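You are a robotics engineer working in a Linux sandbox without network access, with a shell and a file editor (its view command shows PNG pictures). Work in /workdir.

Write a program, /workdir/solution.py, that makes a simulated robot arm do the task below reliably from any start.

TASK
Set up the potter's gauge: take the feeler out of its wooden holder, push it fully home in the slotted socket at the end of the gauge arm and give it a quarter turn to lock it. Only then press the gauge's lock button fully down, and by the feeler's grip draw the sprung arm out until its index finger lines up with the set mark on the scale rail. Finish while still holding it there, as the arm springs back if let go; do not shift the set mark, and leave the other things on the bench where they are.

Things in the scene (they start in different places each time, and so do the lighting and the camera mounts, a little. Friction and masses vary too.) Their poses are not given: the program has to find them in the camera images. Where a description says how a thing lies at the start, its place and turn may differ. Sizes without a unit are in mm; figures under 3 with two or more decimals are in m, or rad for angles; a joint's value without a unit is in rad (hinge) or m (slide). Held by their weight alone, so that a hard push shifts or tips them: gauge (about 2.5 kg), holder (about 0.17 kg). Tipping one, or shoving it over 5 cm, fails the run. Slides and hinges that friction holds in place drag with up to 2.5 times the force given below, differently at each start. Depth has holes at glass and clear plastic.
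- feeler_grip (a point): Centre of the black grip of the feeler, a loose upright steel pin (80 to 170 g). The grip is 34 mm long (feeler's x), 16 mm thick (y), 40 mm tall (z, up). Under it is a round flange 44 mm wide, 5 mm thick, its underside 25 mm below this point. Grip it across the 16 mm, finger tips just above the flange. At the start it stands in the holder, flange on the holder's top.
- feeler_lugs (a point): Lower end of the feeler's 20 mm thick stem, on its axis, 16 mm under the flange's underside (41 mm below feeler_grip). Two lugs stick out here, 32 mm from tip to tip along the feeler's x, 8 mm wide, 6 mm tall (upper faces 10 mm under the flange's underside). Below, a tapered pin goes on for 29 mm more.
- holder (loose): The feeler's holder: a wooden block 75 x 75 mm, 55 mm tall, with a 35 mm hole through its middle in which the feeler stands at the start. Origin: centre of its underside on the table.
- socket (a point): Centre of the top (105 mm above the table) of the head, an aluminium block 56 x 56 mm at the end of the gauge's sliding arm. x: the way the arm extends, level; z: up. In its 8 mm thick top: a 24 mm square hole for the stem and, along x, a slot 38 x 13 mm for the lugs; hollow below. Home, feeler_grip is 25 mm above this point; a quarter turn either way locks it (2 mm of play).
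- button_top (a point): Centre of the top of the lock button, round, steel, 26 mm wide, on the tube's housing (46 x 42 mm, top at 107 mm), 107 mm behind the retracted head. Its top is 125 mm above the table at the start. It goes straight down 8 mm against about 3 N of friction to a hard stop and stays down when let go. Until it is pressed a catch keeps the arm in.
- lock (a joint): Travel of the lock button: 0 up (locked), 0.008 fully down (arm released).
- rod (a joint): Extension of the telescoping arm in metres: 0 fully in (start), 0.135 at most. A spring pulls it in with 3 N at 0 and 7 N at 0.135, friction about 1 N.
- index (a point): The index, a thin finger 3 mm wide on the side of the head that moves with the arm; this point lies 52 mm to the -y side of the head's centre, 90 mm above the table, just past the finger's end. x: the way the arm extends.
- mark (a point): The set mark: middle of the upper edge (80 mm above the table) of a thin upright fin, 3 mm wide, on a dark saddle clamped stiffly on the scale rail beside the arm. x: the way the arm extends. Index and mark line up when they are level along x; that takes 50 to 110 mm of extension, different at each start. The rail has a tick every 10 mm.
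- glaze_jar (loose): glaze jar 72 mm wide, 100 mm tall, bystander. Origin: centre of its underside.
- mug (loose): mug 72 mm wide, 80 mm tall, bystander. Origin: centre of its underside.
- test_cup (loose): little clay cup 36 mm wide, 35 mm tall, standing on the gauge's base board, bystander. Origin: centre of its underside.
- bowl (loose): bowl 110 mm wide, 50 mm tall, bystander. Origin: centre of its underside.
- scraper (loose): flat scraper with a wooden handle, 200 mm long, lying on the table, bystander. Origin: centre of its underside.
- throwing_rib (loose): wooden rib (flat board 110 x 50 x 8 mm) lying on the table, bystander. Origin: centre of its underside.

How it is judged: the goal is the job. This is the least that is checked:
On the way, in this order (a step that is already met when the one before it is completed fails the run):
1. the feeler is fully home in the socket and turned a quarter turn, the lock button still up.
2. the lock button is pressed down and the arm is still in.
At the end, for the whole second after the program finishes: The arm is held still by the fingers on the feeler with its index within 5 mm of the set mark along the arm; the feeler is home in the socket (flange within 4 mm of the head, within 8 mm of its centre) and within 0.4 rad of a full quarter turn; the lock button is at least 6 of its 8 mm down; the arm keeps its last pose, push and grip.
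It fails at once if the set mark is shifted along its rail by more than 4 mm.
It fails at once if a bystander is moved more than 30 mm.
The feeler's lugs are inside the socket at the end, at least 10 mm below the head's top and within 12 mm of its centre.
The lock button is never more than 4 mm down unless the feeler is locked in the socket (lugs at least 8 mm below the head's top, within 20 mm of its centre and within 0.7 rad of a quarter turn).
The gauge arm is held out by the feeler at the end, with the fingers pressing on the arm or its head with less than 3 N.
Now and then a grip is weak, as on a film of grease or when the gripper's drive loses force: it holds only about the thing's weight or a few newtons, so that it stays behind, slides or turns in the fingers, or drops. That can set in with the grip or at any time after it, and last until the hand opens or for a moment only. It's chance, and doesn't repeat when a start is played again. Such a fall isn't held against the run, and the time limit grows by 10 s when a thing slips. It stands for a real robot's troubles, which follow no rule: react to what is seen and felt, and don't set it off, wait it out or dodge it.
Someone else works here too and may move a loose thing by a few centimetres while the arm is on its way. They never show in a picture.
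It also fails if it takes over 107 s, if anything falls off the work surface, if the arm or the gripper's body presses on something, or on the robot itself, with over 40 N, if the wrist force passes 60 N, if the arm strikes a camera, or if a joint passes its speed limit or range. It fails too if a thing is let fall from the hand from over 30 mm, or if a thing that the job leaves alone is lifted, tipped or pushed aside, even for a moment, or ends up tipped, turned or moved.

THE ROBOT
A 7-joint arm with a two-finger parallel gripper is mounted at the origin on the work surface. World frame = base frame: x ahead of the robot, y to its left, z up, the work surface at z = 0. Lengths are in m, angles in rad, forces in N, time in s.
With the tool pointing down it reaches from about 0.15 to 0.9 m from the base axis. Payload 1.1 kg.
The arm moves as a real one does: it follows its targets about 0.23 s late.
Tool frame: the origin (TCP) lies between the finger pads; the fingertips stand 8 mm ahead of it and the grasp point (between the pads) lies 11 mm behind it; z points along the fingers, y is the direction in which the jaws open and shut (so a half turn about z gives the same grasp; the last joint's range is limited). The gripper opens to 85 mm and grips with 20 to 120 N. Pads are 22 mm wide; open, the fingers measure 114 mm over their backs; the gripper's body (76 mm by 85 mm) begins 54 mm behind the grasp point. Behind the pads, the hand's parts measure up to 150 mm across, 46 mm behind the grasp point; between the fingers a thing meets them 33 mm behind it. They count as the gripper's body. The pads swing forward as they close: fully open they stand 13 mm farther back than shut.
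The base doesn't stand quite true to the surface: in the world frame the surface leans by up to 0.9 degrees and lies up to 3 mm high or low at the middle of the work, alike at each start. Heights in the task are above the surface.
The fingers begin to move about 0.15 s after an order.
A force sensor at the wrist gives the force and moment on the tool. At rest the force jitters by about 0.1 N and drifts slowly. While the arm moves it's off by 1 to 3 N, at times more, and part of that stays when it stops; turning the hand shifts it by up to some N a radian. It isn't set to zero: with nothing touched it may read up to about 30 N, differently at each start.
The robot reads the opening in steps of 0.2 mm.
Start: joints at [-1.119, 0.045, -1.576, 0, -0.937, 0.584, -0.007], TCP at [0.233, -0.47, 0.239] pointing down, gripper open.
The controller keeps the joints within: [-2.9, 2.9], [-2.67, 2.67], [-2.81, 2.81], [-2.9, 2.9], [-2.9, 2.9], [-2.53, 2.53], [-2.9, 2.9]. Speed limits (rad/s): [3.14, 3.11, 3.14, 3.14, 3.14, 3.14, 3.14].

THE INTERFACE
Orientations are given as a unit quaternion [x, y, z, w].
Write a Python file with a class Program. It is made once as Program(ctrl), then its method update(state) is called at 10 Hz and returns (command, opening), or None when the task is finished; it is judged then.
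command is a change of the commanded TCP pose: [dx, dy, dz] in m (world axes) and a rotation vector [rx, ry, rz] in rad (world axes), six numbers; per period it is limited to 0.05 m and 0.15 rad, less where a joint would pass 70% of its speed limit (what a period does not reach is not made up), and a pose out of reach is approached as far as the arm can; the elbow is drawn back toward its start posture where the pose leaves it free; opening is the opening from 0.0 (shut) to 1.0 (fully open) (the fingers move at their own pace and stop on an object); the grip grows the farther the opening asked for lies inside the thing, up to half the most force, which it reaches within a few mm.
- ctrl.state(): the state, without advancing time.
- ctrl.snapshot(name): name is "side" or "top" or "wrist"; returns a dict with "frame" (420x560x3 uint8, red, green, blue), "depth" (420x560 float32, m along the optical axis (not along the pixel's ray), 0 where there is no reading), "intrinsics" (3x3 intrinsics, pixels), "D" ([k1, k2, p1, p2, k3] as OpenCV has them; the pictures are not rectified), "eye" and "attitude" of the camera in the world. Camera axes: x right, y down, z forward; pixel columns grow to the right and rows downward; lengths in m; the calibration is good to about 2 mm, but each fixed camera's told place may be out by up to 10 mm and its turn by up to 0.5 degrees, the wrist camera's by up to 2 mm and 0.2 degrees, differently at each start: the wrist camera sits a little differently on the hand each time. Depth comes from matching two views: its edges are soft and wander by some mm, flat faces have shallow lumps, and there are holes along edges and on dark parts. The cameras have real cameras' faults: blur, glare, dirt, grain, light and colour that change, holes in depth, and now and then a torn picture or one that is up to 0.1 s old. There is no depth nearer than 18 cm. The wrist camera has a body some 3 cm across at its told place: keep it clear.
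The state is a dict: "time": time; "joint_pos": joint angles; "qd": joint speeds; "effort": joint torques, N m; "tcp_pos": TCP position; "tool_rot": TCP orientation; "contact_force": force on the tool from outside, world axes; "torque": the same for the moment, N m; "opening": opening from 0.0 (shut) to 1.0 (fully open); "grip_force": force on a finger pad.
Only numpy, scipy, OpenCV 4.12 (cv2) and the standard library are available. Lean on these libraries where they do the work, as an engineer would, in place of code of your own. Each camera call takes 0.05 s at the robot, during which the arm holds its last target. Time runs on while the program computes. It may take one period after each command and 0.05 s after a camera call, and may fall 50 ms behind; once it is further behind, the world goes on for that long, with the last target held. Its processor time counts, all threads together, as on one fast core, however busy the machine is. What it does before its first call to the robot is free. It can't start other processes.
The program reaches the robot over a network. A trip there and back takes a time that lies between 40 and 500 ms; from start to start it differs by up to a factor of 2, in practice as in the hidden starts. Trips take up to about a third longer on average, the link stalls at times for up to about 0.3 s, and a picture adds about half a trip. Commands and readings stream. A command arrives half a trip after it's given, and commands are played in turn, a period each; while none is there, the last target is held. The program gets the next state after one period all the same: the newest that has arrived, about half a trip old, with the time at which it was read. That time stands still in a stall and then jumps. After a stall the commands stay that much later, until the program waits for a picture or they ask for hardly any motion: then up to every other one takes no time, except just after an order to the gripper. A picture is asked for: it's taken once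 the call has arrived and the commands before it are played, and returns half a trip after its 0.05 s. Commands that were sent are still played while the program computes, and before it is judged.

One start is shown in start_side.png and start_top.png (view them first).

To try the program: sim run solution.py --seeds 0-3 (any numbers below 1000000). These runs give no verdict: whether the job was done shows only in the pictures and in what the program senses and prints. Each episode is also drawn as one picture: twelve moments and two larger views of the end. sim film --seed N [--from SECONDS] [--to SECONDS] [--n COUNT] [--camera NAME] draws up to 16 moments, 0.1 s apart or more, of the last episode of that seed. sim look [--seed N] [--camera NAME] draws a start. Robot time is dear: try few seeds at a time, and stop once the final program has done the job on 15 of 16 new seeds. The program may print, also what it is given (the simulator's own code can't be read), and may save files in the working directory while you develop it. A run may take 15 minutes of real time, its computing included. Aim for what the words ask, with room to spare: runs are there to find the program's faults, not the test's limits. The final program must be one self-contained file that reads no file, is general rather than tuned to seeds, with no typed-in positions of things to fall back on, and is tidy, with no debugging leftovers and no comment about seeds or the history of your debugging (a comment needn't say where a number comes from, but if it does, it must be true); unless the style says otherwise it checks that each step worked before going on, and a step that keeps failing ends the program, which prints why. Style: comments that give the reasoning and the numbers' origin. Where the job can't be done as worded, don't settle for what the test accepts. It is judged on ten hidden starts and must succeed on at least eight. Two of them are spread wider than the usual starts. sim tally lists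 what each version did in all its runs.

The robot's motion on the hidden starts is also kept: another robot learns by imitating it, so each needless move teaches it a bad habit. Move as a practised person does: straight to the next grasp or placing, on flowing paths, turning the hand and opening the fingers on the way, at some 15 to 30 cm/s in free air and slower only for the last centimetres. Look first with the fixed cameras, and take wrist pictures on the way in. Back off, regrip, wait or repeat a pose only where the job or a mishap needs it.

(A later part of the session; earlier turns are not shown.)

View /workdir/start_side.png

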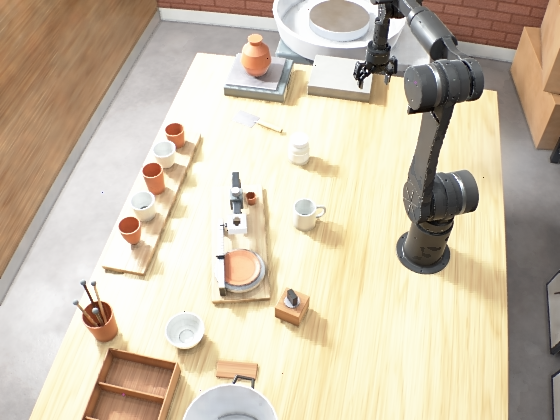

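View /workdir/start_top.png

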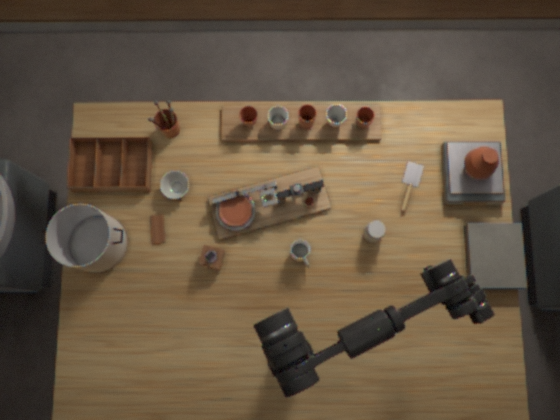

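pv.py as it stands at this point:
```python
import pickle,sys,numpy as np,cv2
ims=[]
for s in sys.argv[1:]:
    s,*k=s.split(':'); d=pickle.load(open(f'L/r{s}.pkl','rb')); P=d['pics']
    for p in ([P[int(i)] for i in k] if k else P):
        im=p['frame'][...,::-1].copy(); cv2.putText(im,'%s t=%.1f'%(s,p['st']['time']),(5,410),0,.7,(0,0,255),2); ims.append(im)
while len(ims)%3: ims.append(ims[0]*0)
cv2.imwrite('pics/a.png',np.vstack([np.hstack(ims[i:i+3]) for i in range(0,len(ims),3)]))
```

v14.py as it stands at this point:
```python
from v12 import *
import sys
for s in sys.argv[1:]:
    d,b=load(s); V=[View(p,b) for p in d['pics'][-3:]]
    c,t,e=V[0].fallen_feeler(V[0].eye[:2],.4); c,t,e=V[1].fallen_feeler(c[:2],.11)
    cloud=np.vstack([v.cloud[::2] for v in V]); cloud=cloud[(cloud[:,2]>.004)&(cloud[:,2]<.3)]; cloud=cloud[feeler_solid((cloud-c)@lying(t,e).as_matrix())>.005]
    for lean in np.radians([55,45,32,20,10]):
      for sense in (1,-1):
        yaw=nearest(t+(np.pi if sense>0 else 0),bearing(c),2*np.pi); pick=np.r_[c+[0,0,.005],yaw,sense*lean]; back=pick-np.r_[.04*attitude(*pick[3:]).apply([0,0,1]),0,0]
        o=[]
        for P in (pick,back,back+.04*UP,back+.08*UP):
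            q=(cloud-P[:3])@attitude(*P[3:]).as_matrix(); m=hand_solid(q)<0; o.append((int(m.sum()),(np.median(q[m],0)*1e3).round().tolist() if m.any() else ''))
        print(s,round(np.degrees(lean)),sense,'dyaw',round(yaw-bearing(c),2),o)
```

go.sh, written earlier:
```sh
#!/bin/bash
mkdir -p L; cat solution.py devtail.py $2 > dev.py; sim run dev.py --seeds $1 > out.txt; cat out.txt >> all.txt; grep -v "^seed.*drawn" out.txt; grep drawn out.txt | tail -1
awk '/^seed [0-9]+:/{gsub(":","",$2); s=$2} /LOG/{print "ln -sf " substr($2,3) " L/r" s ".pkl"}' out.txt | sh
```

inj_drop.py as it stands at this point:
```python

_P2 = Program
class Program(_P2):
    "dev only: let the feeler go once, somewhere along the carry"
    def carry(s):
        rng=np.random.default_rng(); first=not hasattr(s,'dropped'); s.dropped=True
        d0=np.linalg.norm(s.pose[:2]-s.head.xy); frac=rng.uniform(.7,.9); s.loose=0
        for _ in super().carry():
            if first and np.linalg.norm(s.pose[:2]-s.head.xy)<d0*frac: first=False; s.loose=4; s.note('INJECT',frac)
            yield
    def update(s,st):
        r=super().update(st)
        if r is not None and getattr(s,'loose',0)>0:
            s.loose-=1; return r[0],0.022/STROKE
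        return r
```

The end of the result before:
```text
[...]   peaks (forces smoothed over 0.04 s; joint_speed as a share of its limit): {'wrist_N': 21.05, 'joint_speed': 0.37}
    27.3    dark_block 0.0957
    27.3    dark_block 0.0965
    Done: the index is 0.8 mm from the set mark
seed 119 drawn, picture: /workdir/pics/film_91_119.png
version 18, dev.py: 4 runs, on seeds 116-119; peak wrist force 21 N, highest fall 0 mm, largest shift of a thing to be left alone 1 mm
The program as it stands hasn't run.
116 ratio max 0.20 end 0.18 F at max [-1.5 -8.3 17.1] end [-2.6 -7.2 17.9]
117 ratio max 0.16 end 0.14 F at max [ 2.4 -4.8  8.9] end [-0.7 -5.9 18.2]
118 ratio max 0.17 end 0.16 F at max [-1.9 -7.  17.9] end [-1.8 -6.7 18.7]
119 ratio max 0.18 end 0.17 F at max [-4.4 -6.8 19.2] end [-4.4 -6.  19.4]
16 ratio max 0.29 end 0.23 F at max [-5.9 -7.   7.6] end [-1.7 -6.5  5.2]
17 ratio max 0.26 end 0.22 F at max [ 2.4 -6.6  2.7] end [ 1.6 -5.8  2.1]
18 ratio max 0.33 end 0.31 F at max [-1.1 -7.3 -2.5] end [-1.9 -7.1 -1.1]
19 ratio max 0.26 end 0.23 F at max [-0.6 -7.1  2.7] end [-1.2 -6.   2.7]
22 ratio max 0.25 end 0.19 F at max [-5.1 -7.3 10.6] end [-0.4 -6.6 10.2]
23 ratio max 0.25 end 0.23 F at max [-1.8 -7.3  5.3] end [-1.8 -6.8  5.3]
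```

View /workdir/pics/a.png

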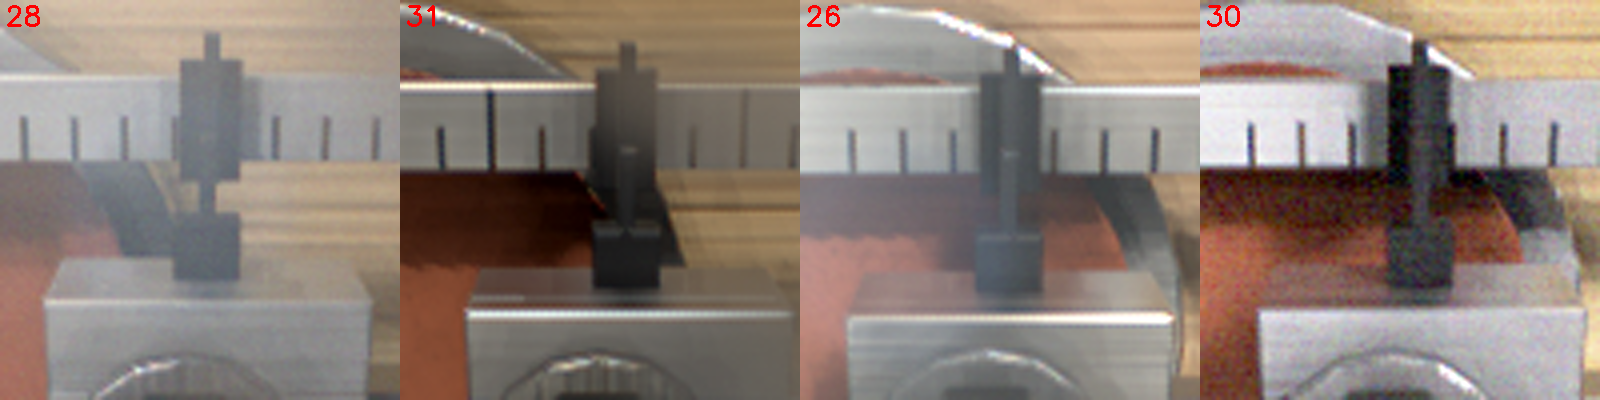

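```bash
cd /workdir; sed -i 's/frac=rng.uniform(.7,.9)/frac=rng.uniform(.55,.72)/' inj_drop.py; ./go.sh 32-37 inj_drop.py | grep -E "seed|peaks|Recov|Done|Gave|Error|fallen|press|INJ|File"; sim tally | tail -2
```

```text
seed 32: ran (17.37 s, 2.79 s of it while the program computed)
  peaks (forces smoothed over 0.04 s; joint_speed as a share of its limit): {'wrist_N': 9.87, 'joint_speed': 0.35}
    6.1 INJECT 0.6005
    Recovering: the feeler slipped out of the fingers
    10.2    fallen_feeler ([ 0.4509 -0.157   0.0131] 4.6390 0.3199)
    13.2    fallen_feeler ([ 0.4519 -0.1589  0.0134] 4.6150 0.3251)
    Gave up: the feeler fell where the hand cannot get at it
seed 33: ran (20.12 s, 2.48 s of it while the program computed)
  peaks (forces smoothed over 0.04 s; joint_speed as a share of its limit): {'wrist_N': 9.47, 'joint_speed': 0.36}
    8.3 INJECT 0.6304
    Recovering: the feeler slipped out of the fingers
    12.8    fallen_feeler ([0.5481 0.1977 0.0159] 2.1111 0.3162)
    16.1    fallen_feeler ([0.5455 0.1986 0.0146] 2.1040 0.3248)
    Gave up: the feeler fell where the hand cannot get at it
seed 34: ran (20.36 s, 2.97 s of it while the program computed)
  peaks (forces smoothed over 0.04 s; joint_speed as a share of its limit): {'wrist_N': 13.77, 'joint_speed': 0.37}
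    8.3 INJECT 0.6375
    Recovering: the feeler slipped out of the fingers
    12.6    fallen_feeler ([0.425  0.1047 0.0146] 1.6572 0.3185)
    16.2    fallen_feeler ([0.4234 0.1043 0.0141] 1.6447 0.3264)
    Gave up: the feeler fell where the hand cannot get at it
seed 35: ran (48.67 s, 2.7 s of it while the program computed)
  peaks (forces smoothed over 0.04 s; joint_speed as a share of its limit): {'wrist_N': 21.07, 'joint_speed': 0.37}
    6.3 INJECT 0.6760
    Recovering: the feeler slipped out of the fingers
    10.0    fallen_feeler ([ 0.4672 -0.3251  0.0136] 0.0051 0.3221)
    13.4    fallen_feeler ([ 0.4679 -0.3272  0.0142] 0.0124 0.3202)
    30.9 press True vs expected -0.0014 travel 0.0001 [1.2 1.  5.3]
    42.9 press True vs expected 0.0024 travel 0.0083 [-2.3  2.  13.3]
    Done: the index is 0.4 mm from the set mark
seed 36: ran (20.77 s, 3.6 s of it while the program computed)
  peaks (forces smoothed over 0.04 s; joint_speed as a share of its limit): {'wrist_N': 13.56, 'joint_speed': 0.36}
    7.8 INJECT 0.5745
    Recovering: the feeler slipped out of the fingers
    11.8    fallen_feeler None
    14.9    fallen_feeler None
    18.4    fallen_feeler None
    Gave up: the feeler fell, and is not to be seen lying in the open
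seed 37: ran (16.59 s, 1.92 s of it while the program computed)
  peaks (forces smoothed over 0.04 s; joint_speed as a share of its limit): {'wrist_N': 8.79, 'joint_speed': 0.34}
    6.1 INJECT 0.6824
    Recovering: the feeler slipped out of the fingers
    9.9    fallen_feeler ([ 0.5596 -0.1755  0.0138] 5.4140 0.3282)
    12.6    fallen_feeler ([ 0.5601 -0.1766  0.014 ] 5.4326 0.3274)
    Gave up: the feeler fell where the hand cannot get at it
seed 37 drawn, picture: /workdir/pics/film_97_37.png
version 19, dev.py: 6 runs, on seeds 32-37; peak wrist force 21 N, highest fall 138 mm, largest shift of a thing to be left alone 89 mm
The program as it stands hasn't run.
```

```bash
cd /workdir; python3 pv.py 32:-2 33:-2 34:-2 37:-2 36:-3; python3 v14.py 32 33 34 37 | grep -E " (45|32|20) "
```

View /workdir/pics/a.png

```text
32 45 1 dyaw 1.81 [(1242, [39.0, 54.0, -158.0]), (22, [20.0, 63.0, -103.0]), (0, ''), (0, '')]
32 45 -1 dyaw -1.33 [(1242, [-39.0, -54.0, -158.0]), (22, [-20.0, -63.0, -103.0]), (0, ''), (0, '')]
32 32 1 dyaw 1.81 [(204, [8.0, 46.0, -41.0]), (0, ''), (0, ''), (0, '')]
32 32 -1 dyaw -1.33 [(204, [-8.0, -46.0, -41.0]), (0, ''), (0, ''), (0, '')]
32 20 1 dyaw 1.81 [(113, [11.0, 36.0, -2.0]), (0, ''), (0, ''), (0, '')]
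32 20 -1 dyaw -1.33 [(113, [-11.0, -36.0, -2.0]), (0, ''), (0, ''), (0, '')]
33 45 1 dyaw -1.39 [(3849, [21.0, 26.0, -72.0]), (857, [19.0, 12.0, -50.0]), (0, ''), (0, '')]
33 45 -1 dyaw 1.75 [(3816, [-21.0, -27.0, -71.0]), (857, [-19.0, -12.0, -50.0]), (0, ''), (0, '')]
33 32 1 dyaw -1.39 [(1039, [21.0, 31.0, -53.0]), (0, ''), (0, ''), (0, '')]
33 32 -1 dyaw 1.75 [(1039, [-21.0, -31.0, -53.0]), (0, ''), (0, ''), (0, '')]
33 20 1 dyaw -1.39 [(114, [19.0, 63.0, -43.0]), (0, ''), (0, ''), (0, '')]
33 20 -1 dyaw 1.75 [(114, [-19.0, -63.0, -43.0]), (0, ''), (0, ''), (0, '')]
34 45 1 dyaw -1.74 [(128, [9.0, -72.0, -43.0]), (0, ''), (0, ''), (0, '')]
34 45 -1 dyaw 1.4 [(128, [-9.0, 72.0, -43.0]), (0, ''), (0, ''), (0, '')]
34 32 1 dyaw -1.74 [(52, [7.0, -72.0, -41.0]), (0, ''), (0, ''), (0, '')]
34 32 -1 dyaw 1.4 [(52, [-7.0, 72.0, -41.0]), (0, ''), (0, ''), (0, '')]
34 20 1 dyaw -1.74 [(15, [11.0, -74.0, -41.0]), (0, ''), (0, ''), (0, '')]
34 20 -1 dyaw 1.4 [(15, [-11.0, 74.0, -41.0]), (0, ''), (0, ''), (0, '')]
37 45 1 dyaw 2.6 [(50, [90.0, 5.0, -148.0]), (202, [86.0, 10.0, -125.0]), (0, ''), (0, '')]
37 45 -1 dyaw -0.55 [(22, [16.0, -72.0, -49.0]), (0, ''), (0, ''), (0, '')]
37 32 1 dyaw 2.6 [(56, [-10.0, 73.0, -56.0]), (0, ''), (0, ''), (0, '')]
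37 32 -1 dyaw -0.55 [(56, [10.0, -73.0, -56.0]), (0, ''), (0, ''), (0, '')]
37 20 1 dyaw 2.6 [(202, [-12.0, 72.0, -74.0]), (8, [-8.0, 74.0, -40.0]), (0, ''), (0, '')]
37 20 -1 dyaw -0.55 [(202, [12.0, -72.0, -74.0]), (8, [8.0, -74.0, -40.0]), (0, ''), (0, '')]
```

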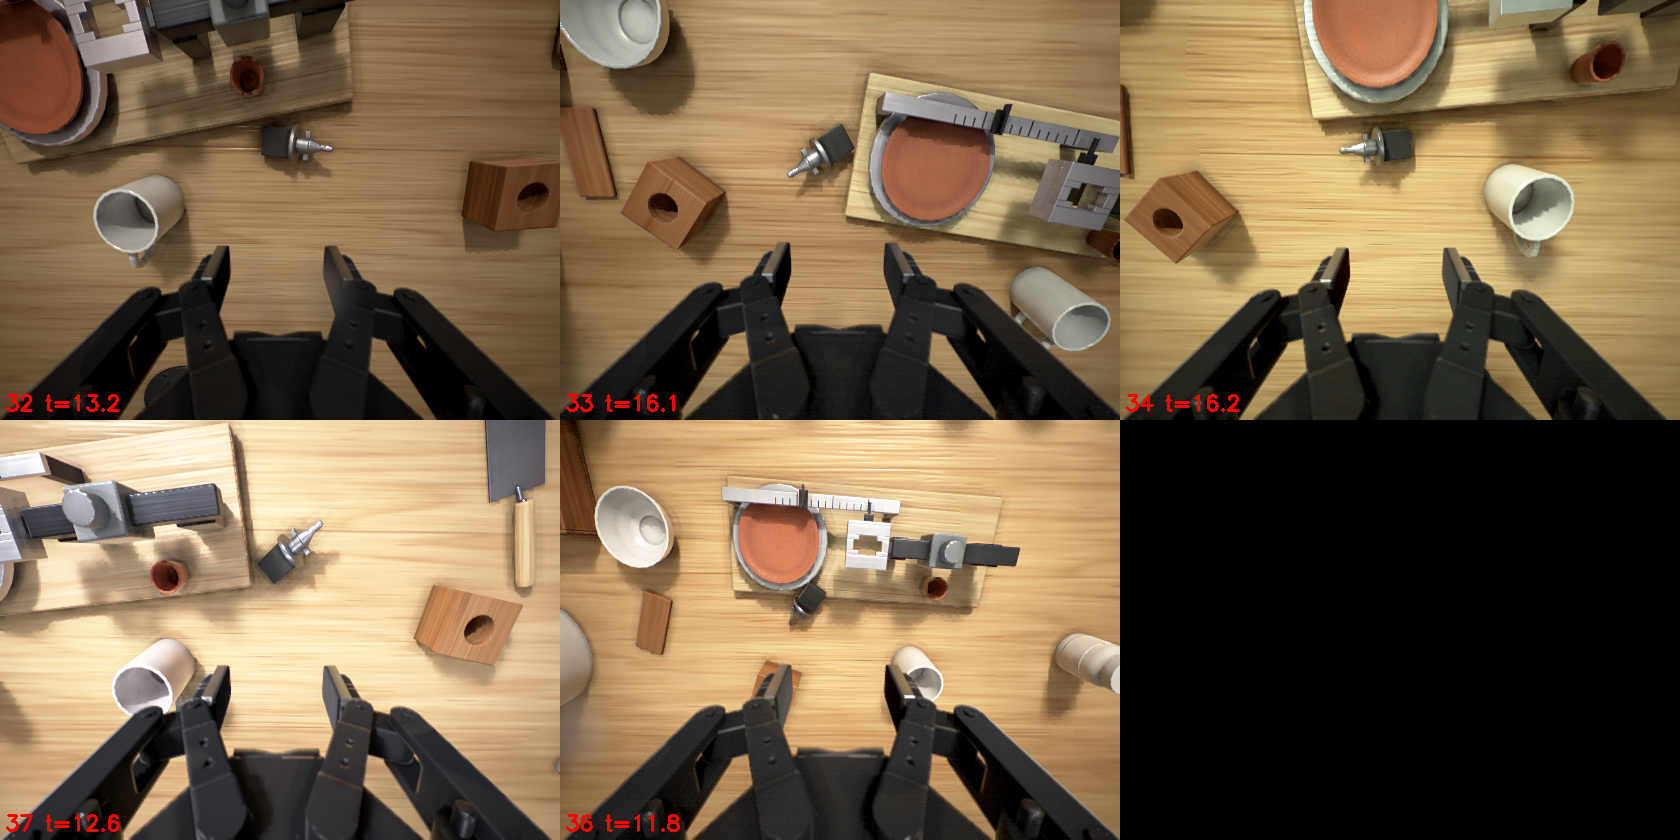

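```bash
cd /workdir && sim run solution.py --seeds 200-207 2>&1 | tee fin1.txt | tail -120
```

```bash
cd /workdir && cat ends.py && cat solution.py
```

```text
seed 200: ran (25.07 s, 0.43 s of it while the program computed)
  peaks (forces smoothed over 0.04 s; joint_speed as a share of its limit): {'wrist_N': 19.19, 'joint_speed': 0.37}
  printed:
    Done: the index is 0.3 mm from the set mark
seed 201: ran (24.49 s, 0.42 s of it while the program computed)
  peaks (forces smoothed over 0.04 s; joint_speed as a share of its limit): {'wrist_N': 19.93, 'joint_speed': 0.37}
  printed:
    Done: the index is 0.1 mm from the set mark
seed 202: ran (22.73 s, 0.45 s of it while the program computed)
  peaks (forces smoothed over 0.04 s; joint_speed as a share of its limit): {'wrist_N': 21.2, 'joint_speed': 0.37}
  printed:
    Done: the index is 1.4 mm from the set mark
seed 203: ran (24.57 s, 0.44 s of it while the program computed)
  peaks (forces smoothed over 0.04 s; joint_speed as a share of its limit): {'wrist_N': 22.97, 'joint_speed': 0.37}
  printed:
    Done: the index is 0.7 mm from the set mark
seed 204: ran (22.86 s, 0.55 s of it while the program computed)
  peaks (forces smoothed over 0.04 s; joint_speed as a share of its limit): {'wrist_N': 19.67, 'joint_speed': 0.37}
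  printed:
    Done: the index is 1.4 mm from the set mark
seed 205: ran (26.39 s, 0.64 s of it while the program computed)
  peaks (forces smoothed over 0.04 s; joint_speed as a share of its limit): {'wrist_N': 20.03, 'joint_speed': 0.37}
  printed:
    Recovering: the fingers give way
    Done: the index is 0.3 mm from the set mark
seed 206: ran (23.15 s, 0.57 s of it while the program computed)
  peaks (forces smoothed over 0.04 s; joint_speed as a share of its limit): {'wrist_N': 20.75, 'joint_speed': 0.37}
  printed:
    Done: the index is 1.4 mm from the set mark
seed 207: ran (26.07 s, 0.43 s of it while the program computed)
  peaks (forces smoothed over 0.04 s; joint_speed as a share of its limit): {'wrist_N': 18.72, 'joint_speed': 0.37}
  printed:
    Done: the index is 0.4 mm from the set mark
seed 200 drawn, picture: /workdir/pics/film_105_200.png
seed 201 drawn, picture: /workdir/pics/film_105_201.png
seed 202 drawn, picture: /workdir/pics/film_105_202.png
seed 203 drawn, picture: /workdir/pics/film_105_203.png
seed 204 drawn, picture: /workdir/pics/film_105_204.png
seed 205 drawn, picture: /workdir/pics/film_105_205.png
seed 206 drawn, picture: /workdir/pics/film_105_206.png
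seed 207 drawn, picture: /workdir/pics/film_105_207.png
8 run
```

```text
import cv2,numpy as np,re
fs=re.findall(r'seed (\d+) drawn, picture: (\S+)',open('fin1.txt').read()+open('fin2.txt').read())
ims=[]
for s,f in fs:
    im=cv2.imread(f)[675:1125,:600][130:330,200:600]; im=cv2.resize(im,None,fx=1.2,fy=1.2,interpolation=cv2.INTER_CUBIC); cv2.putText(im,s,(5,22),0,.8,(0,0,255),2); ims.append(im)
cv2.imwrite('pics/a.png',np.vstack([np.hstack(ims[i:i+4]) for i in range(0,16,4)]))
"""Set up the potter's gauge.

The top camera finds the gauge and the holder to about 2 cm. Everything finer comes from four
wrist pictures, each taken on the way to the next contact:

  1. above the holder: the feeler's grip, and the plane of the bench;
  2. above the socket: the socket, and whether the feeler has slid in the fingers;
  3. between feeler and button: that the feeler is locked, the button, the rail and the set mark;
  4. with the arm drawn out: the index against the set mark.

The job is written as generators: each `yield` is one control period. Poses are
[x, y, z, yaw, pitch] in the bench frame, whose z = 0 is the work surface. Yaw is the heading of
the hand's camera side; pitch is zero, fingers straight down, except to pick up a fallen feeler.
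Sizes are the task's unless marked as measured (from wrist depth pictures or trial runs).
"""
from contextlib import suppress
from dataclasses import dataclass
from itertools import product

import cv2
import numpy as np
from scipy.optimize import least_squares, minimize
from scipy.spatial.transform import Rotation
from scipy.special import expit

# Robot
DT = 0.1
STROKE = 0.085
TIP = 0.008  # finger tips ahead of the TCP
CAMERA = np.array([0.0758, 0.0, -0.1337])  # wrist camera in the tool frame, from its told pose
WRIST_RANGE = 2.4  # yaw off the outward direction; the last joint stops at 2.9
FIRM = 45.0  # a sound grip reads 60 N on a pad; the weak ones measured read 30 N or less

# Feeler and gauge. Heights are above the surface; gauge coordinates start at the retracted head.
GRIP_HEIGHT = 0.045  # top of the grip above the flange's underside
HOLDER_TOP = 0.055
HEAD_TOP = 0.105
BUTTON_TOP = 0.125
BUTTON_TRAVEL = 0.008
BUTTON_CENTRE = np.array([-0.107, 0.0])
RAIL_TOP = 0.069  # measured
RAIL_CENTRE = np.array([0.0805, -0.051])  # measured
# Strips (y from, y to, height) across two dark blocks, both measured 12 mm wide: the saddle under
# the mark and the bracket under the index. They show far better than the 3 mm fins themselves.
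SADDLE = (-0.057, -0.050, 0.075)
BRACKET = (-0.033, -0.027, 0.094)
# A fallen feeler rests on the flange's rim (radius 22) and the grip's far edge (8 off the axis,
# 40 away), so its pin points upward.
REST_TILT = np.arctan2(22 - 8, 40)
REST_HEIGHT = 0.022 * np.cos(REST_TILT) - 0.020 * np.sin(REST_TILT)  # of the grip's centre

# Motion
FAST = 0.28
CREEP = 0.016  # into a contact
CRUISE = 0.225  # the pin clears the button even after sliding 30 mm down in the fingers
OPEN = 0.042  # 13 mm of room on either side of the grip
ACROSS = 0.046  # 6 mm on either side of its length, little enough to fit beside the gauge's board
WIDE = 0.060
GRASP_DEPTH = 0.029  # TCP under the grip's top: finger tips 3 mm above the flange
FLOAT = 0.0007  # lift that unloads the flange and stays inside the lugs' 2 mm of play
# Pulled along the slot, the round stem sinks 12 - sqrt(10^2 - 6.5^2) = 4.4 mm into the slot's
# mouth. With the give of the fingers, the index was measured 5 to 6.5 mm behind the hand.
INDEX_LAG = 0.0057
ARM_LAG = 0.003  # measured: under the spring's pull the hand stops this short of its target
# The gauge's 25 N of weight alone may not hold it against the spring: 7 N of pull was measured to
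# drag it. Bearing down on the feeler with this much gives it 60 % more friction on the bench.
BEAR_DOWN = 15.0
TRIES = 4
UP = np.array([0.0, 0.0, 1.0, 0.0, 0.0])


class Failure(Exception):
    """The job cannot go on."""


class Mishap(Exception):
    """A step went wrong in a way that another try may mend."""


class WeakGrip(Mishap):
    """The feeler is still between the fingers, but not held well."""


@dataclass
class Face:
    """A level face found in a picture: its centre, height, heading and how well it fits."""
    xy: np.ndarray
    z: float
    yaw: float
    score: float

    def place(self, local):
        return self.xy + local @ rot2(self.yaw).T


# ---------------------------------------------------------------------------------- geometry

def rot2(angle):
    return np.array([[np.cos(angle), -np.sin(angle)], [np.sin(angle), np.cos(angle)]])


def heading(angle):
    return np.array([np.cos(angle), np.sin(angle)])


def bearing(xy):
    return np.arctan2(xy[1], xy[0])


def nearest(angle, to, period=np.pi):
    """The angle nearest `to` among those equal to `angle` but for whole periods."""
    return to + (angle - to + period / 2) % period - period / 2


def at(xy, z, yaw, pitch=0.0):
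    return np.r_[xy, z, yaw, pitch]


def attitude(yaw, pitch):
    return Rotation.from_euler("xyz", [np.pi, pitch, yaw])


def grid(half, cell):
    steps = np.arange(-round(half / cell), round(half / cell) + 1) * cell
    return np.stack(np.meshgrid(steps, steps, indexing="ij"), -1)


# Shapes are signed distances, negative inside.

def box(q, *half):
    return (abs(q) - half).max(-1)


def disc(q, radius):
    return np.linalg.norm(q[..., :2], axis=-1) - radius


def holder_outline(q):
    return box(q, 0.0375, 0.0375)


def grip_outline(q):
    return box(q, 0.017, 0.008)


def head_outline(q):
    hole = np.minimum(box(q, 0.012, 0.012), box(q, 0.019, 0.0065))
    return np.maximum(box(q, 0.028, 0.028), -hole)


def button_outline(q):
    return disc(q, 0.013)


def rail_outline(q):
    return box(q, 0.1245, 0.008)  # measured


def feeler_solid(p):
    """The feeler about its grip's centre. The pin's taper is estimated from pictures."""
    z = p[..., 2]
    radius = np.interp(z, [-0.070, -0.056, -0.041], [0.004, 0.0045, 0.010])
    return np.min([box(p, 0.017, 0.008, 0.020),
                   np.maximum(disc(p, 0.022), abs(z + 0.0225) - 0.0025),
                   np.maximum(disc(p, radius), abs(z + 0.0475) - 0.0225),
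                   box(p + [0, 0, 0.038], 0.016, 0.004, 0.003)], axis=0)


def hand_solid(p):
    """A generous hull of the hand, fingers ACROSS apart, in the tool frame."""
    p = np.stack([p[:, 0], abs(p[:, 1]), p[:, 2]], 1)
    return np.min([box(p - [0, ACROSS / 2 + 0.007, -0.016], 0.012, 0.007, 0.020),  # fingers
                   box(p - [0, 0, -0.075], 0.021, 0.075, 0.035),  # their links
                   box(p - [0, 0, -0.110], 0.042, 0.046, 0.047),  # body
                   box(p - [0, 0, -0.240], 0.060, 0.060, 0.090),  # wrist
                   np.linalg.norm(p - CAMERA, axis=1) - 0.028], axis=0)


def lying(yaw, tilt=REST_TILT, roll=0.0):
    """Attitude of a feeler on its wide face, the pin heading along `yaw` and `tilt` upward."""
    return Rotation.from_euler("zyz", [np.pi / 2 + roll, -np.pi / 2 - tilt, yaw])


def gauge_heights(q):
    """The gauge seen from above; board, wheel and tube are measured."""
    h = np.zeros(q.shape[:-1], np.float32)
    h[box(q, 0.217, 0.085) < 0] = 0.018
    h[disc(q - [0.130, 0], 0.072) < 0] = 0.048
    h[rail_outline(q - RAIL_CENTRE) < 0] = RAIL_TOP
    h[box(q + [0.105, 0], 0.105, 0.012) < 0] = 0.097
    h[box(q - BUTTON_CENTRE, 0.023, 0.021) < 0] = 0.112  # mean of housing and button
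    h[box(q, 0.028, 0.028) < 0] = HEAD_TOP
    return h


def holder_heights(q):
    """The holder seen from above, the grip a round bump since its heading is not yet known."""
    h = np.zeros(q.shape[:-1], np.float32)
    h[holder_outline(q) < 0] = HOLDER_TOP
    h[disc(q, 0.013) < 0] = 0.090
    return h


# -------------------------------------------------------------------------------- perception

class Bench:
    """The frame of the work surface, given as the world plane z = a x + b y + c."""

    def __init__(self, plane=(0.0, 0.0, 0.0)):
        self.rot = Rotation.align_vectors([[-plane[0], -plane[1], 1]], [[0, 0, 1]])[0]
        self.origin = np.array([0, 0, plane[2]])

    def local(self, p):
        return (p - self.origin) @ self.rot.as_matrix()

    def world(self, p):
        return self.rot.apply(p) + self.origin


class View:
    """One picture, with its depth as points in the bench frame."""

    def __init__(self, shot, bench):
        self.shot = shot
        self.eye = bench.local(shot["eye"])
        self.rot = (bench.rot.inv() * Rotation.from_quat(shot["attitude"])).as_matrix()
        self.valid = shot["depth"] > 0
        rows, cols = self.valid.shape
        pixels = np.stack(np.meshgrid(np.arange(cols), np.arange(rows)), -1).astype(np.float32)
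        rays = cv2.undistortPoints(pixels.reshape(-1, 1, 2), shot["intrinsics"], shot["D"])
        rays = np.dstack([rays.reshape(rows, cols, 2), np.ones((rows, cols))])
        self.points = (rays * shot["depth"][..., None]) @ self.rot.T + self.eye
        self.cloud = self.points[self.valid]

    def table(self, tolerance):
        """The plane that most points near z = 0 lie on (RANSAC, then least squares)."""
        p = self.cloud[::25]
        p = p[(abs(p[:, 2]) < 0.04) & (p[:, 0] > 0.1)]
        a = np.c_[p[:, :2], np.ones(len(p))]
        picks = np.random.default_rng(0).integers(len(p), size=(80, 3))
        planes = (np.linalg.pinv(a[picks]) @ p[picks, 2:])[..., 0]
        plane = planes[(abs(planes @ a.T - p[:, 2]) < tolerance).sum(1).argmax()]
        for _ in range(2):
            on = abs(a @ plane - p[:, 2]) < tolerance
            plane = np.linalg.lstsq(a[on], p[on, 2], rcond=None)[0]
        return plane

    def sample(self, image, xy, z):
        """Read a wrist image (it has no distortion) at a grid of places on the level z."""
        q = (np.dstack([xy, np.full(xy.shape[:2], z)]) - self.eye) @ self.rot
        k = self.shot["intrinsics"]
        uv = q[..., :2] / q[..., 2:] * [k[0, 0], k[1, 1]] + k[:2, 2]
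        return cv2.remap(image.astype(np.float32), uv.astype(np.float32), None, cv2.INTER_LINEAR)

    def face(self, outline, size, xy, z, reach, yaws=(0.0,), least=0.45):
        """Find a level face of known outline (radius `size`) near height z, within `reach` of xy.

        Each pixel votes on the place where its ray crosses that level: for, if it ends there;
        against, if it passes through; mildly against if it has no depth, as that is mostly the
        stereo shadow beside a raised thing. Fitting the whole outline averages out the ragged
        depth edges. A perfect fit scores 1 and real ones 0.6 to 0.9; under `least` gives None.
        """
        band, rim_width, cell = 0.005, 0.006, 0.0015
        height = self.points[..., 2]

        def votes(level):
            return np.select([~self.valid, abs(height - level) < band, height < level], [-0.4, 1.0, -1.0], 0.0)

        model = grid(size + rim_width, cell)
        area = xy + grid(size + rim_width + reach, cell)
        seen = self.sample(votes(z), area, z)
        fits = []
        for yaw in yaws:
            d = outline(model @ rot2(yaw))
            inside, rim = d < 0, (d > 0) & (d < rim_width)
            kernel = (2 * inside / inside.sum() - rim / rim.sum()).astype(np.float32) / 3
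            _, score, _, (j, i) = cv2.minMaxLoc(cv2.matchTemplate(seen, kernel, cv2.TM_CCORR))
            fits.append(Face(area[i + len(model) // 2, j + len(model) // 2], z, yaw, score))
        best = max(fits, key=lambda fit: fit.score)
        on = self.cloud[abs(self.cloud[:, 2] - z) < band]
        on = on[outline((on[:, :2] - best.xy) @ rot2(best.yaw)) < -0.001]
        if best.score < least or len(on) < 30:
            return None

        # Refine below the cell size, at the face's own height, with the votes near its edge.
        z = np.median(on[:, 2])
        q = grid(size + rim_width, 0.001)
        edge = abs(outline(q @ rot2(best.yaw))) < rim_width
        weight, q = self.sample(votes(z), best.xy + q, z)[edge], q[edge]
        unit = np.array([0.001, 0.001, 0.001 / size])

        def cost(v):
            dx, dy, turn = v * unit
            return -weight @ expit(-outline((q - [dx, dy]) @ rot2(best.yaw + turn)) / 0.0006)

        step = minimize(cost, np.zeros(3), method="BFGS", options={"maxiter": 15, "gtol": 0.1}).x * unit
        return Face(best.xy + step[:2], z, best.yaw + step[2], best.score)

    def grip_on(self, top):
        """The grip of a feeler standing in the holder or the head, home or hung up on its lugs.

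        Nothing else is that high just there, so a poor fit (depth has holes on black) will do.
        """
        yaws = np.radians(np.arange(-90, 90, 10))
        for proud in (0.0, 0.008, 0.016):
            grip = self.face(grip_outline, 0.019, top.xy, top.z + GRIP_HEIGHT + proud, 0.02, yaws, least=0.3)
            if grip:
                return grip
        return None

    def mark(self, head):
        """How far out the set mark is: the fin's depth points, or else the saddle's colour."""
        q = (self.cloud[:, :2] - head.xy) @ rot2(head.yaw)
        above_rail = self.cloud[:, 2] - (head.z - HEAD_TOP + RAIL_TOP)
        x = q[(box(q - [0.08, -0.054], 0.045, 0.012) < 0) & (abs(above_rail - 0.010) < 0.004), 0]
        if len(x) >= 25 and np.median(abs(x - np.median(x))) < 0.004:
            return np.median(x)
        return self.dark_block(head, SADDLE, 0.08, 0.04)

    def dark_block(self, head, strip, guess, reach):
        """Where along the gauge a dark 12 mm block lies, or None if none stands out.

        What lies behind it is brighter (steel), redder (the clay plate, even in shadow) or both
        (wood), so the two are added. Logarithms make the contrast the same under any lighting.
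        """
        y0, y1, z = strip
        step, half = 0.00025, 32
        x = guess + np.arange(-round(reach / step) - half, round(reach / step) + half + 1) * step
        q = np.stack(np.meshgrid(x, np.linspace(y0, y1, 9)), -1)
        red, _, blue = np.log(self.sample(self.shot["frame"], head.place(q), z + head.z - HEAD_TOP).mean(0) + 10).T
        d = abs(np.arange(-half, half + 1)) * step
        outside, inside = d > 0.0062, (d > 0.003) & (d < 0.0058)
        contrast = np.correlate(red + (red - blue), outside / outside.sum() - inside / inside.sum())
        best = contrast.argmax()
        return x[best + half] if contrast[best] > 0.12 and 0 < best < len(contrast) - 1 else None

    def flange_drop(self):
        """How far under the TCP the held feeler's flange hangs, or None if it cannot be told.

        The flange is too near to have depth, but it cuts its outline out of the depth behind it,
        and the lower it hangs, the farther forward its front edge appears.
        """
        yaw = np.arctan2(self.rot[0, 0], -self.rot[1, 0])
        tcp = self.eye - attitude(yaw, 0).apply(CAMERA)
        edge = tcp[:2] + np.stack(np.meshgrid([0.022], np.linspace(-0.003, 0.003, 5)), -1) @ rot2(yaw).T
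        beyond = self.valid & (self.points[..., 2] < tcp[2] - 0.07)
        for drop in np.arange(0.0, 0.06, 0.0005):
< truncated lines 354-787 >
... the feeler may sit askew in the fingers.
        """
        doubt = 0.005 if careful else 0.0
        self.tare()
        yield from self.glide((home + (0.056 + doubt) * UP, 0.15), (home + (0.052 if careful else 0.019) * UP, 0.07),
                              blend=0.015, end_speed=CREEP, watch=self.check_held)
        untried = [home[3] + quarter * np.pi / 2 for quarter in range(4)]
        while True:
            # A feeler that has slid down may slide back up before the push is felt.
            if not (yield from self.press(home[2] + doubt, home[2] - sag - 0.010, 4.5, self.check_held)):
                raise Mishap("the flange did not meet the head")
            if self.tcp[2] < home[2] + 0.004 + doubt:
                return
            if not untried:
                raise Mishap("the feeler does not go into the socket")
            # Stopped early: ease off and try 3 mm to one side, first the way it was being pushed.
            way = max(untried, key=lambda angle: heading(angle) @ self.force[:2])
            untried.remove(way)
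            clear = self.pose + 0.005 * UP
            yield from self.glide((clear, 0.05), (np.r_[home[:2] + 0.003 * heading(way), clear[2:]], 0.05), blend=0.002)
            yield from self.hold(0.3)
            yield from self.wait(lambda: self.force[2] < 3, 1.0)

    def turn(self):
        """The quarter turn, about the feeler's own axis."""
        self.pose[2] = self.tcp[2] + FLOAT
        axis = self.pose[:2] + self.ahead * heading(self.pose[3])
        yield from self.glide((at(axis - self.ahead * heading(self.side), self.pose[2], self.side), FAST))
        yield from self.hold(0.1)  # the hand is 0.23 s late, the fingers only 0.15 s

    def inspect(self):
        """Let go, and on the way to the button measure the gauge. Returns the grip, if it is there."""
        if self.gap == 0:
            self.gap = OPEN
            yield from self.hold(0.2)
        # From 0.2 m up, the grip's top is just beyond the 18 cm where depth begins.
        yield from self.glide((self.raised(max(self.pose[2], 0.195)), 0.2),
                              (at(self.head.place(np.array([-0.06, 0])), 0.2, self.side), FAST))
        for attempt in range(TRIES):
            view = yield from self.look()
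            head = self.head
            rail = view.face(rail_outline, 0.125, head.place(RAIL_CENTRE), RAIL_TOP, 0.025,
                             head.yaw + np.radians([-3, -1.5, 0, 1.5, 3]))
            if rail:  # the long rail gives the arm's direction far better than the head does
                head = Face(rail.place(-RAIL_CENTRE), rail.z + HEAD_TOP - RAIL_TOP, rail.yaw, rail.score)
                up, down = (view.face(button_outline, 0.013, head.place(BUTTON_CENTRE), head.z - HEAD_TOP + z, 0.01)
                            for z in (BUTTON_TOP, BUTTON_TOP - BUTTON_TRAVEL))
                mark, grip = view.mark(head), view.grip_on(head)
                if (up or down) and mark is not None and (grip or attempt):
                    self.head, self.button, self.mark = head, up or down, mark
                    return grip
            if attempt == 1:  # glare and dirt on the lens move off with a change of place
                yield from self.glide((at(self.head.place(np.array([-0.02, 0.01])), 0.215, self.side), FAST))
        raise Failure("the rail, the button and the set mark cannot all be made out")

    # Mishaps with the feeler.

    def recover(self, grip, what):
        """Leave the feeler standing in the holder or the socket, and return its grip."""
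        grasp = self.holder.z + GRIP_HEIGHT - GRASP_DEPTH
        in_holder = self.over(self.holder) and self.pose[2] < grasp + 0.02
        if isinstance(what, WeakGrip) and in_holder:  # the lugs are still in: just grip it anew
            yield from self.glide((self.raised(grip.z - GRASP_DEPTH), 0.07))
            yield from self.open(OPEN)
            return grip
        in_socket = self.over(self.head) and self.pose[2] < self.head.z + 0.04
        if self.holding and not in_holder and not in_socket:
            with suppress(Mishap):  # should it slip out on the way, the search below finds it
                yield from self.put_back()
        if self.width < 0.010:  # empty fingers could be coming down on top of it
            self.pose[2] = max(self.pose[2], self.tcp[2] + 0.005)
        yield from self.open(WIDE)
        found = None
        if self.over(self.head):
            found = yield from self.inspect()
        elif self.over(self.holder, 0.2):  # slipping out early, it tends to fall back into its hole
            yield from self.glide((self.raised(max(self.pose[2], 0.165)), 0.2),
                                  (self.lookout(self.holder.xy, 0.175, self.pose[3]), FAST))
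            found = yield from self.find_in_holder()
        for _ in range(2):
            if found is None:
                try:
                    yield from self.stand_up()
                    found = yield from self.inspect()
                except Mishap as again:
                    print("Recovering:", again)
                    yield from self.open(WIDE)
        if found is None:
            raise Failure("the fallen feeler could not be stood up again")
        return found

    def put_back(self):
        """Lower the feeler into the holder by feel, as it may have slid down in the fingers."""
        yaw = self.pose[3]
        home = at(self.holder.xy - self.ahead * heading(yaw), self.holder.z + self.flange, yaw)
        if self.over(self.holder):  # the readings are late: see first whether it came along at all
            yield from self.hold(0.6)
        else:
            yield from self.glide((self.raised(max(self.pose[2], CRUISE - 0.01)), 0.1),
                                  (np.r_[home[:2], CRUISE - 0.01, home[3:]], FAST), accel=0.5, watch=self.check_held)
        self.tare()
        yield from self.glide((np.r_[home[:2], min(self.pose[2], home[2] + 0.048), home[3:]], 0.12),
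                              end_speed=CREEP, accel=0.5, watch=self.check_held)
        yield from self.press(home[2], home[2], 4.5, self.check_held)

    def find_fallen(self):
        """Search from high up, then look from close by. Returns its pose and the points seen."""
        fell_at = self.pose[:2].copy()
        clouds = []
        for x in (0.0, -0.2, 0.2):  # a picture covers about 0.4 m of x and the whole carry in y
            yield from self.glide((self.raised(max(self.pose[2], 0.25)), 0.2),
                                  (at(fell_at + [x - 0.06, 0], 0.3, 0.0), FAST))
            yield from self.arrive()
            view = yield from self.look(0.0)
            clouds.append(view.cloud[::2])
            fallen = view.fallen_feeler(view.eye[:2], 0.4)
            if fallen:
                yield from self.glide((at(fallen[0][:2] - [0.06, 0], 0.19, 0.0), FAST))
                view = yield from self.look(0.4)
                fallen = view.fallen_feeler(fallen[0][:2], 0.11)
            if fallen:
                return fallen, np.vstack(clouds + [view.cloud[::2]])
        raise Failure("the feeler fell, and is not to be seen lying in the open")

    def stand_up(self):
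        """Pick up a fallen feeler and set it into the socket.

        It has to swing through some 110 degrees, more than the hand can pitch to one side, so it
        is taken across its 34 mm with the hand leaning one way and set in leaning the other.
        """
        (centre, toward, tilt), cloud = yield from self.find_fallen()
        yield from self.glide((self.lookout(self.head.xy, CRUISE, self.side), FAST))
        view = yield from self.find_head()
        cloud = np.vstack([cloud, view.cloud[::2]])
        cloud = cloud[(cloud[:, 2] > 0.004) & (cloud[:, 2] < 0.3)]
        cloud = cloud[feeler_solid((cloud - centre) @ lying(toward, tilt).as_matrix()) > 0.005]

        def clear(pose):
            """A few stray points lie along every depth edge, so those do not count."""
            return (hand_solid((cloud - pose[:3]) @ attitude(*pose[3:]).as_matrix()) < 0).sum() < 8

        def setting(pick, tcp, sense):
            """The pose that has the feeler home, given where the hand was when it closed."""
            pitch = pick[4] - sense * (np.pi / 2 + tilt)
            offset = attitude(*pick[3:]).inv().apply(tcp - centre) * [1, 0, 1]
            home = np.r_[self.head.xy, self.head.z + 0.025] + attitude(self.side, pitch).apply(offset)
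            return np.r_[home, self.side, pitch]

        # Picked with the camera on top (-1), it is set in from beyond the gauge, which keeps the
        # wrist away from its singularity but needs the reach; else (+1) from the robot's side.
        senses = (-1, 1) if np.linalg.norm(self.head.xy) < 0.62 else (1, -1)
        for aside, lean, sense in product((0.0, 0.003, -0.003), np.radians([45, 55, 32]), senses):
            yaw = nearest(toward + (np.pi if sense > 0 else 0), bearing(centre), 2 * np.pi)
            # 5 mm above the grip's centre, the finger tips are just off the ground.
            pick = at(centre[:2] + aside * heading(yaw + np.pi / 2), centre[2] + 0.005, yaw, sense * lean)
            back = pick - np.r_[0.04 * attitude(*pick[3:]).apply([0, 0, 1]), 0, 0]
            path = [pick, (pick + back) / 2, back, back + 0.04 * UP, back + 0.08 * UP, setting(pick, pick[:3], sense)]
            if abs(yaw - bearing(centre)) < WRIST_RANGE and all(map(clear, path)):
                break
        else:
            raise Failure("the feeler fell where the hand cannot get at it")

        self.gap = ACROSS
        yield from self.glide((np.r_[back[:2], CRUISE, back[3:]], FAST), (back, 0.15))
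        yield from self.arrive()
        yield from self.glide((pick, 0.06))
        yield from self.hold(0.3)
        yield from self.close(0.034)
        home = setting(pick, self.tcp, sense)
        yield from self.glide((self.raised(CRUISE + 0.02), 0.15), (home + 0.11 * UP, FAST),
                              accel=0.5, watch=self.check_held)
        yield from self.arrive()
        yield from self.seat(home, 0.0, True)
        yield from self.open(WIDE)

    # The button and the sliding arm.

    def set_arm(self, grip):
        for _ in range(TRIES):
            try:
                yield from self.push_button()
                yield from self.return_to(grip)
                yield from self.draw_out()
                return
            except Mishap as what:
                print("Recovering:", what)
                yield from self.open(OPEN)
                grip = yield from self.inspect()
                if grip is None:
                    raise Failure("the feeler has come out of the socket")
        raise Failure("the arm could not be drawn out to the mark")

    def push_button(self):
        """Press with shut fingers until the hard stop is felt."""
        travel = self.button.z - (self.head.z - HEAD_TOP + BUTTON_TOP - BUTTON_TRAVEL)
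        if travel < 0.0015:
            return
        touch = at(self.button.xy, self.button.z + TIP, self.side)
        self.gap = 0.0
        self.tare()
        # The camera's heights may be 3 mm out, so the slow part starts 4 mm early.
        yield from self.glide((touch + 0.03 * UP, 0.2), (touch + 0.004 * UP, 0.1), end_speed=CREEP)
        # Its friction is at most 7.5 N; 11.5 N is clear of that and of the sensor's error.
        stopped = yield from self.press(touch[2] - travel - 0.0005, touch[2] - travel - 0.008, 11.5)
        if not stopped or self.last_free - self.tcp[2] < travel - 0.002:
            yield from self.glide((touch + 0.015 * UP, 0.1))
            raise Mishap("the button did not go all the way down")

    def return_to(self, grip):
        def open_once_off_the_button():
            if self.pose[2] > 0.15:
                self.gap = OPEN

        yield from self.glide((self.raised(max(self.pose[2], 0.185)), 0.2), (at(grip.xy, 0.185, self.side), FAST),
                              (at(grip.xy, grip.z - GRASP_DEPTH, self.side), 0.13), watch=open_once_off_the_button)

    def draw_out(self):
        """Grip and pull. If that goes wrong, ease the arm back in rather than let it snap back."""
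        start = self.pose.copy()
        for _ in range(TRIES):
            self.tare()
            yield from self.close(0.016)
            try:
                yield from self.pull()
                return
            except Mishap as what:
                if self.holding:
                    yield from self.glide((start, 0.09))
                if not isinstance(what, WeakGrip):
                    raise
                print("Recovering:", what)
                yield from self.open(OPEN)
        raise Failure("the grip keeps giving way")

    def pull(self):
        """Draw the arm to where the mark was measured, then check index against mark by eye."""
        head = self.head
        out, across = heading(head.yaw), heading(head.yaw + np.pi / 2)
        along = np.r_[out, 0, 0, 0]
        self.pose[2] = self.tcp[2] - 0.001  # about BEAR_DOWN once the arm moves; trimmed by feel
        self.pose[:2] -= 0.0015 * heading(bearing(self.pose))  # measured: that load flexes the arm outward

        def watch():
            if not self.holding:
                raise Mishap("the feeler slipped out of the fingers")
            # One pad pushes the grip, so friction does not matter here, but the jaws must stay shut.
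            if self.width > 0.017 or self.state["grip_force"] < 20:
                raise WeakGrip("the fingers give way")
            if self.force[:2] @ out < -16:  # spring and friction come to 9.5 N at most
                raise Mishap("the arm is still caught")
            self.give[:2] += across * comply(self.force[:2] @ across)
            self.give[2] += comply(self.force[2] - BEAR_DOWN)

        goal = self.pose + along * (self.mark + INDEX_LAG + ARM_LAG - (self.pose[:2] - head.xy) @ out)
        yield from self.glide((goal - 0.01 * along, 0.09), (goal, 0.04), blend=0.01, watch=watch)
        for attempt in range(TRIES + 1):
            view = yield from self.look(0.4)
            watch()
            expected = (self.tcp[:2] - head.xy) @ out - INDEX_LAG
            index = view.dark_block(head, BRACKET, expected, 0.007)
            # Should the gauge have slid along after all, the mark is farther out than it was.
            mark = view.dark_block(head, SADDLE, self.mark + 0.015, 0.025)
            if mark is None or (index is None and attempt == 0):
                continue
            # The index hangs on the hand, so if it stays lost in shadow it is known to about 1 mm.
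            self.mark, short = mark, mark - (expected if index is None else index)
            if abs(short) < 0.0015:
                print(f"Done: the index is {abs(short) * 1000:.1f} mm from the set mark")
                return
            yield from self.glide((self.pose + short * along, 0.03), watch=watch)
        raise Failure("the index is not seen to line up with the set mark")
```

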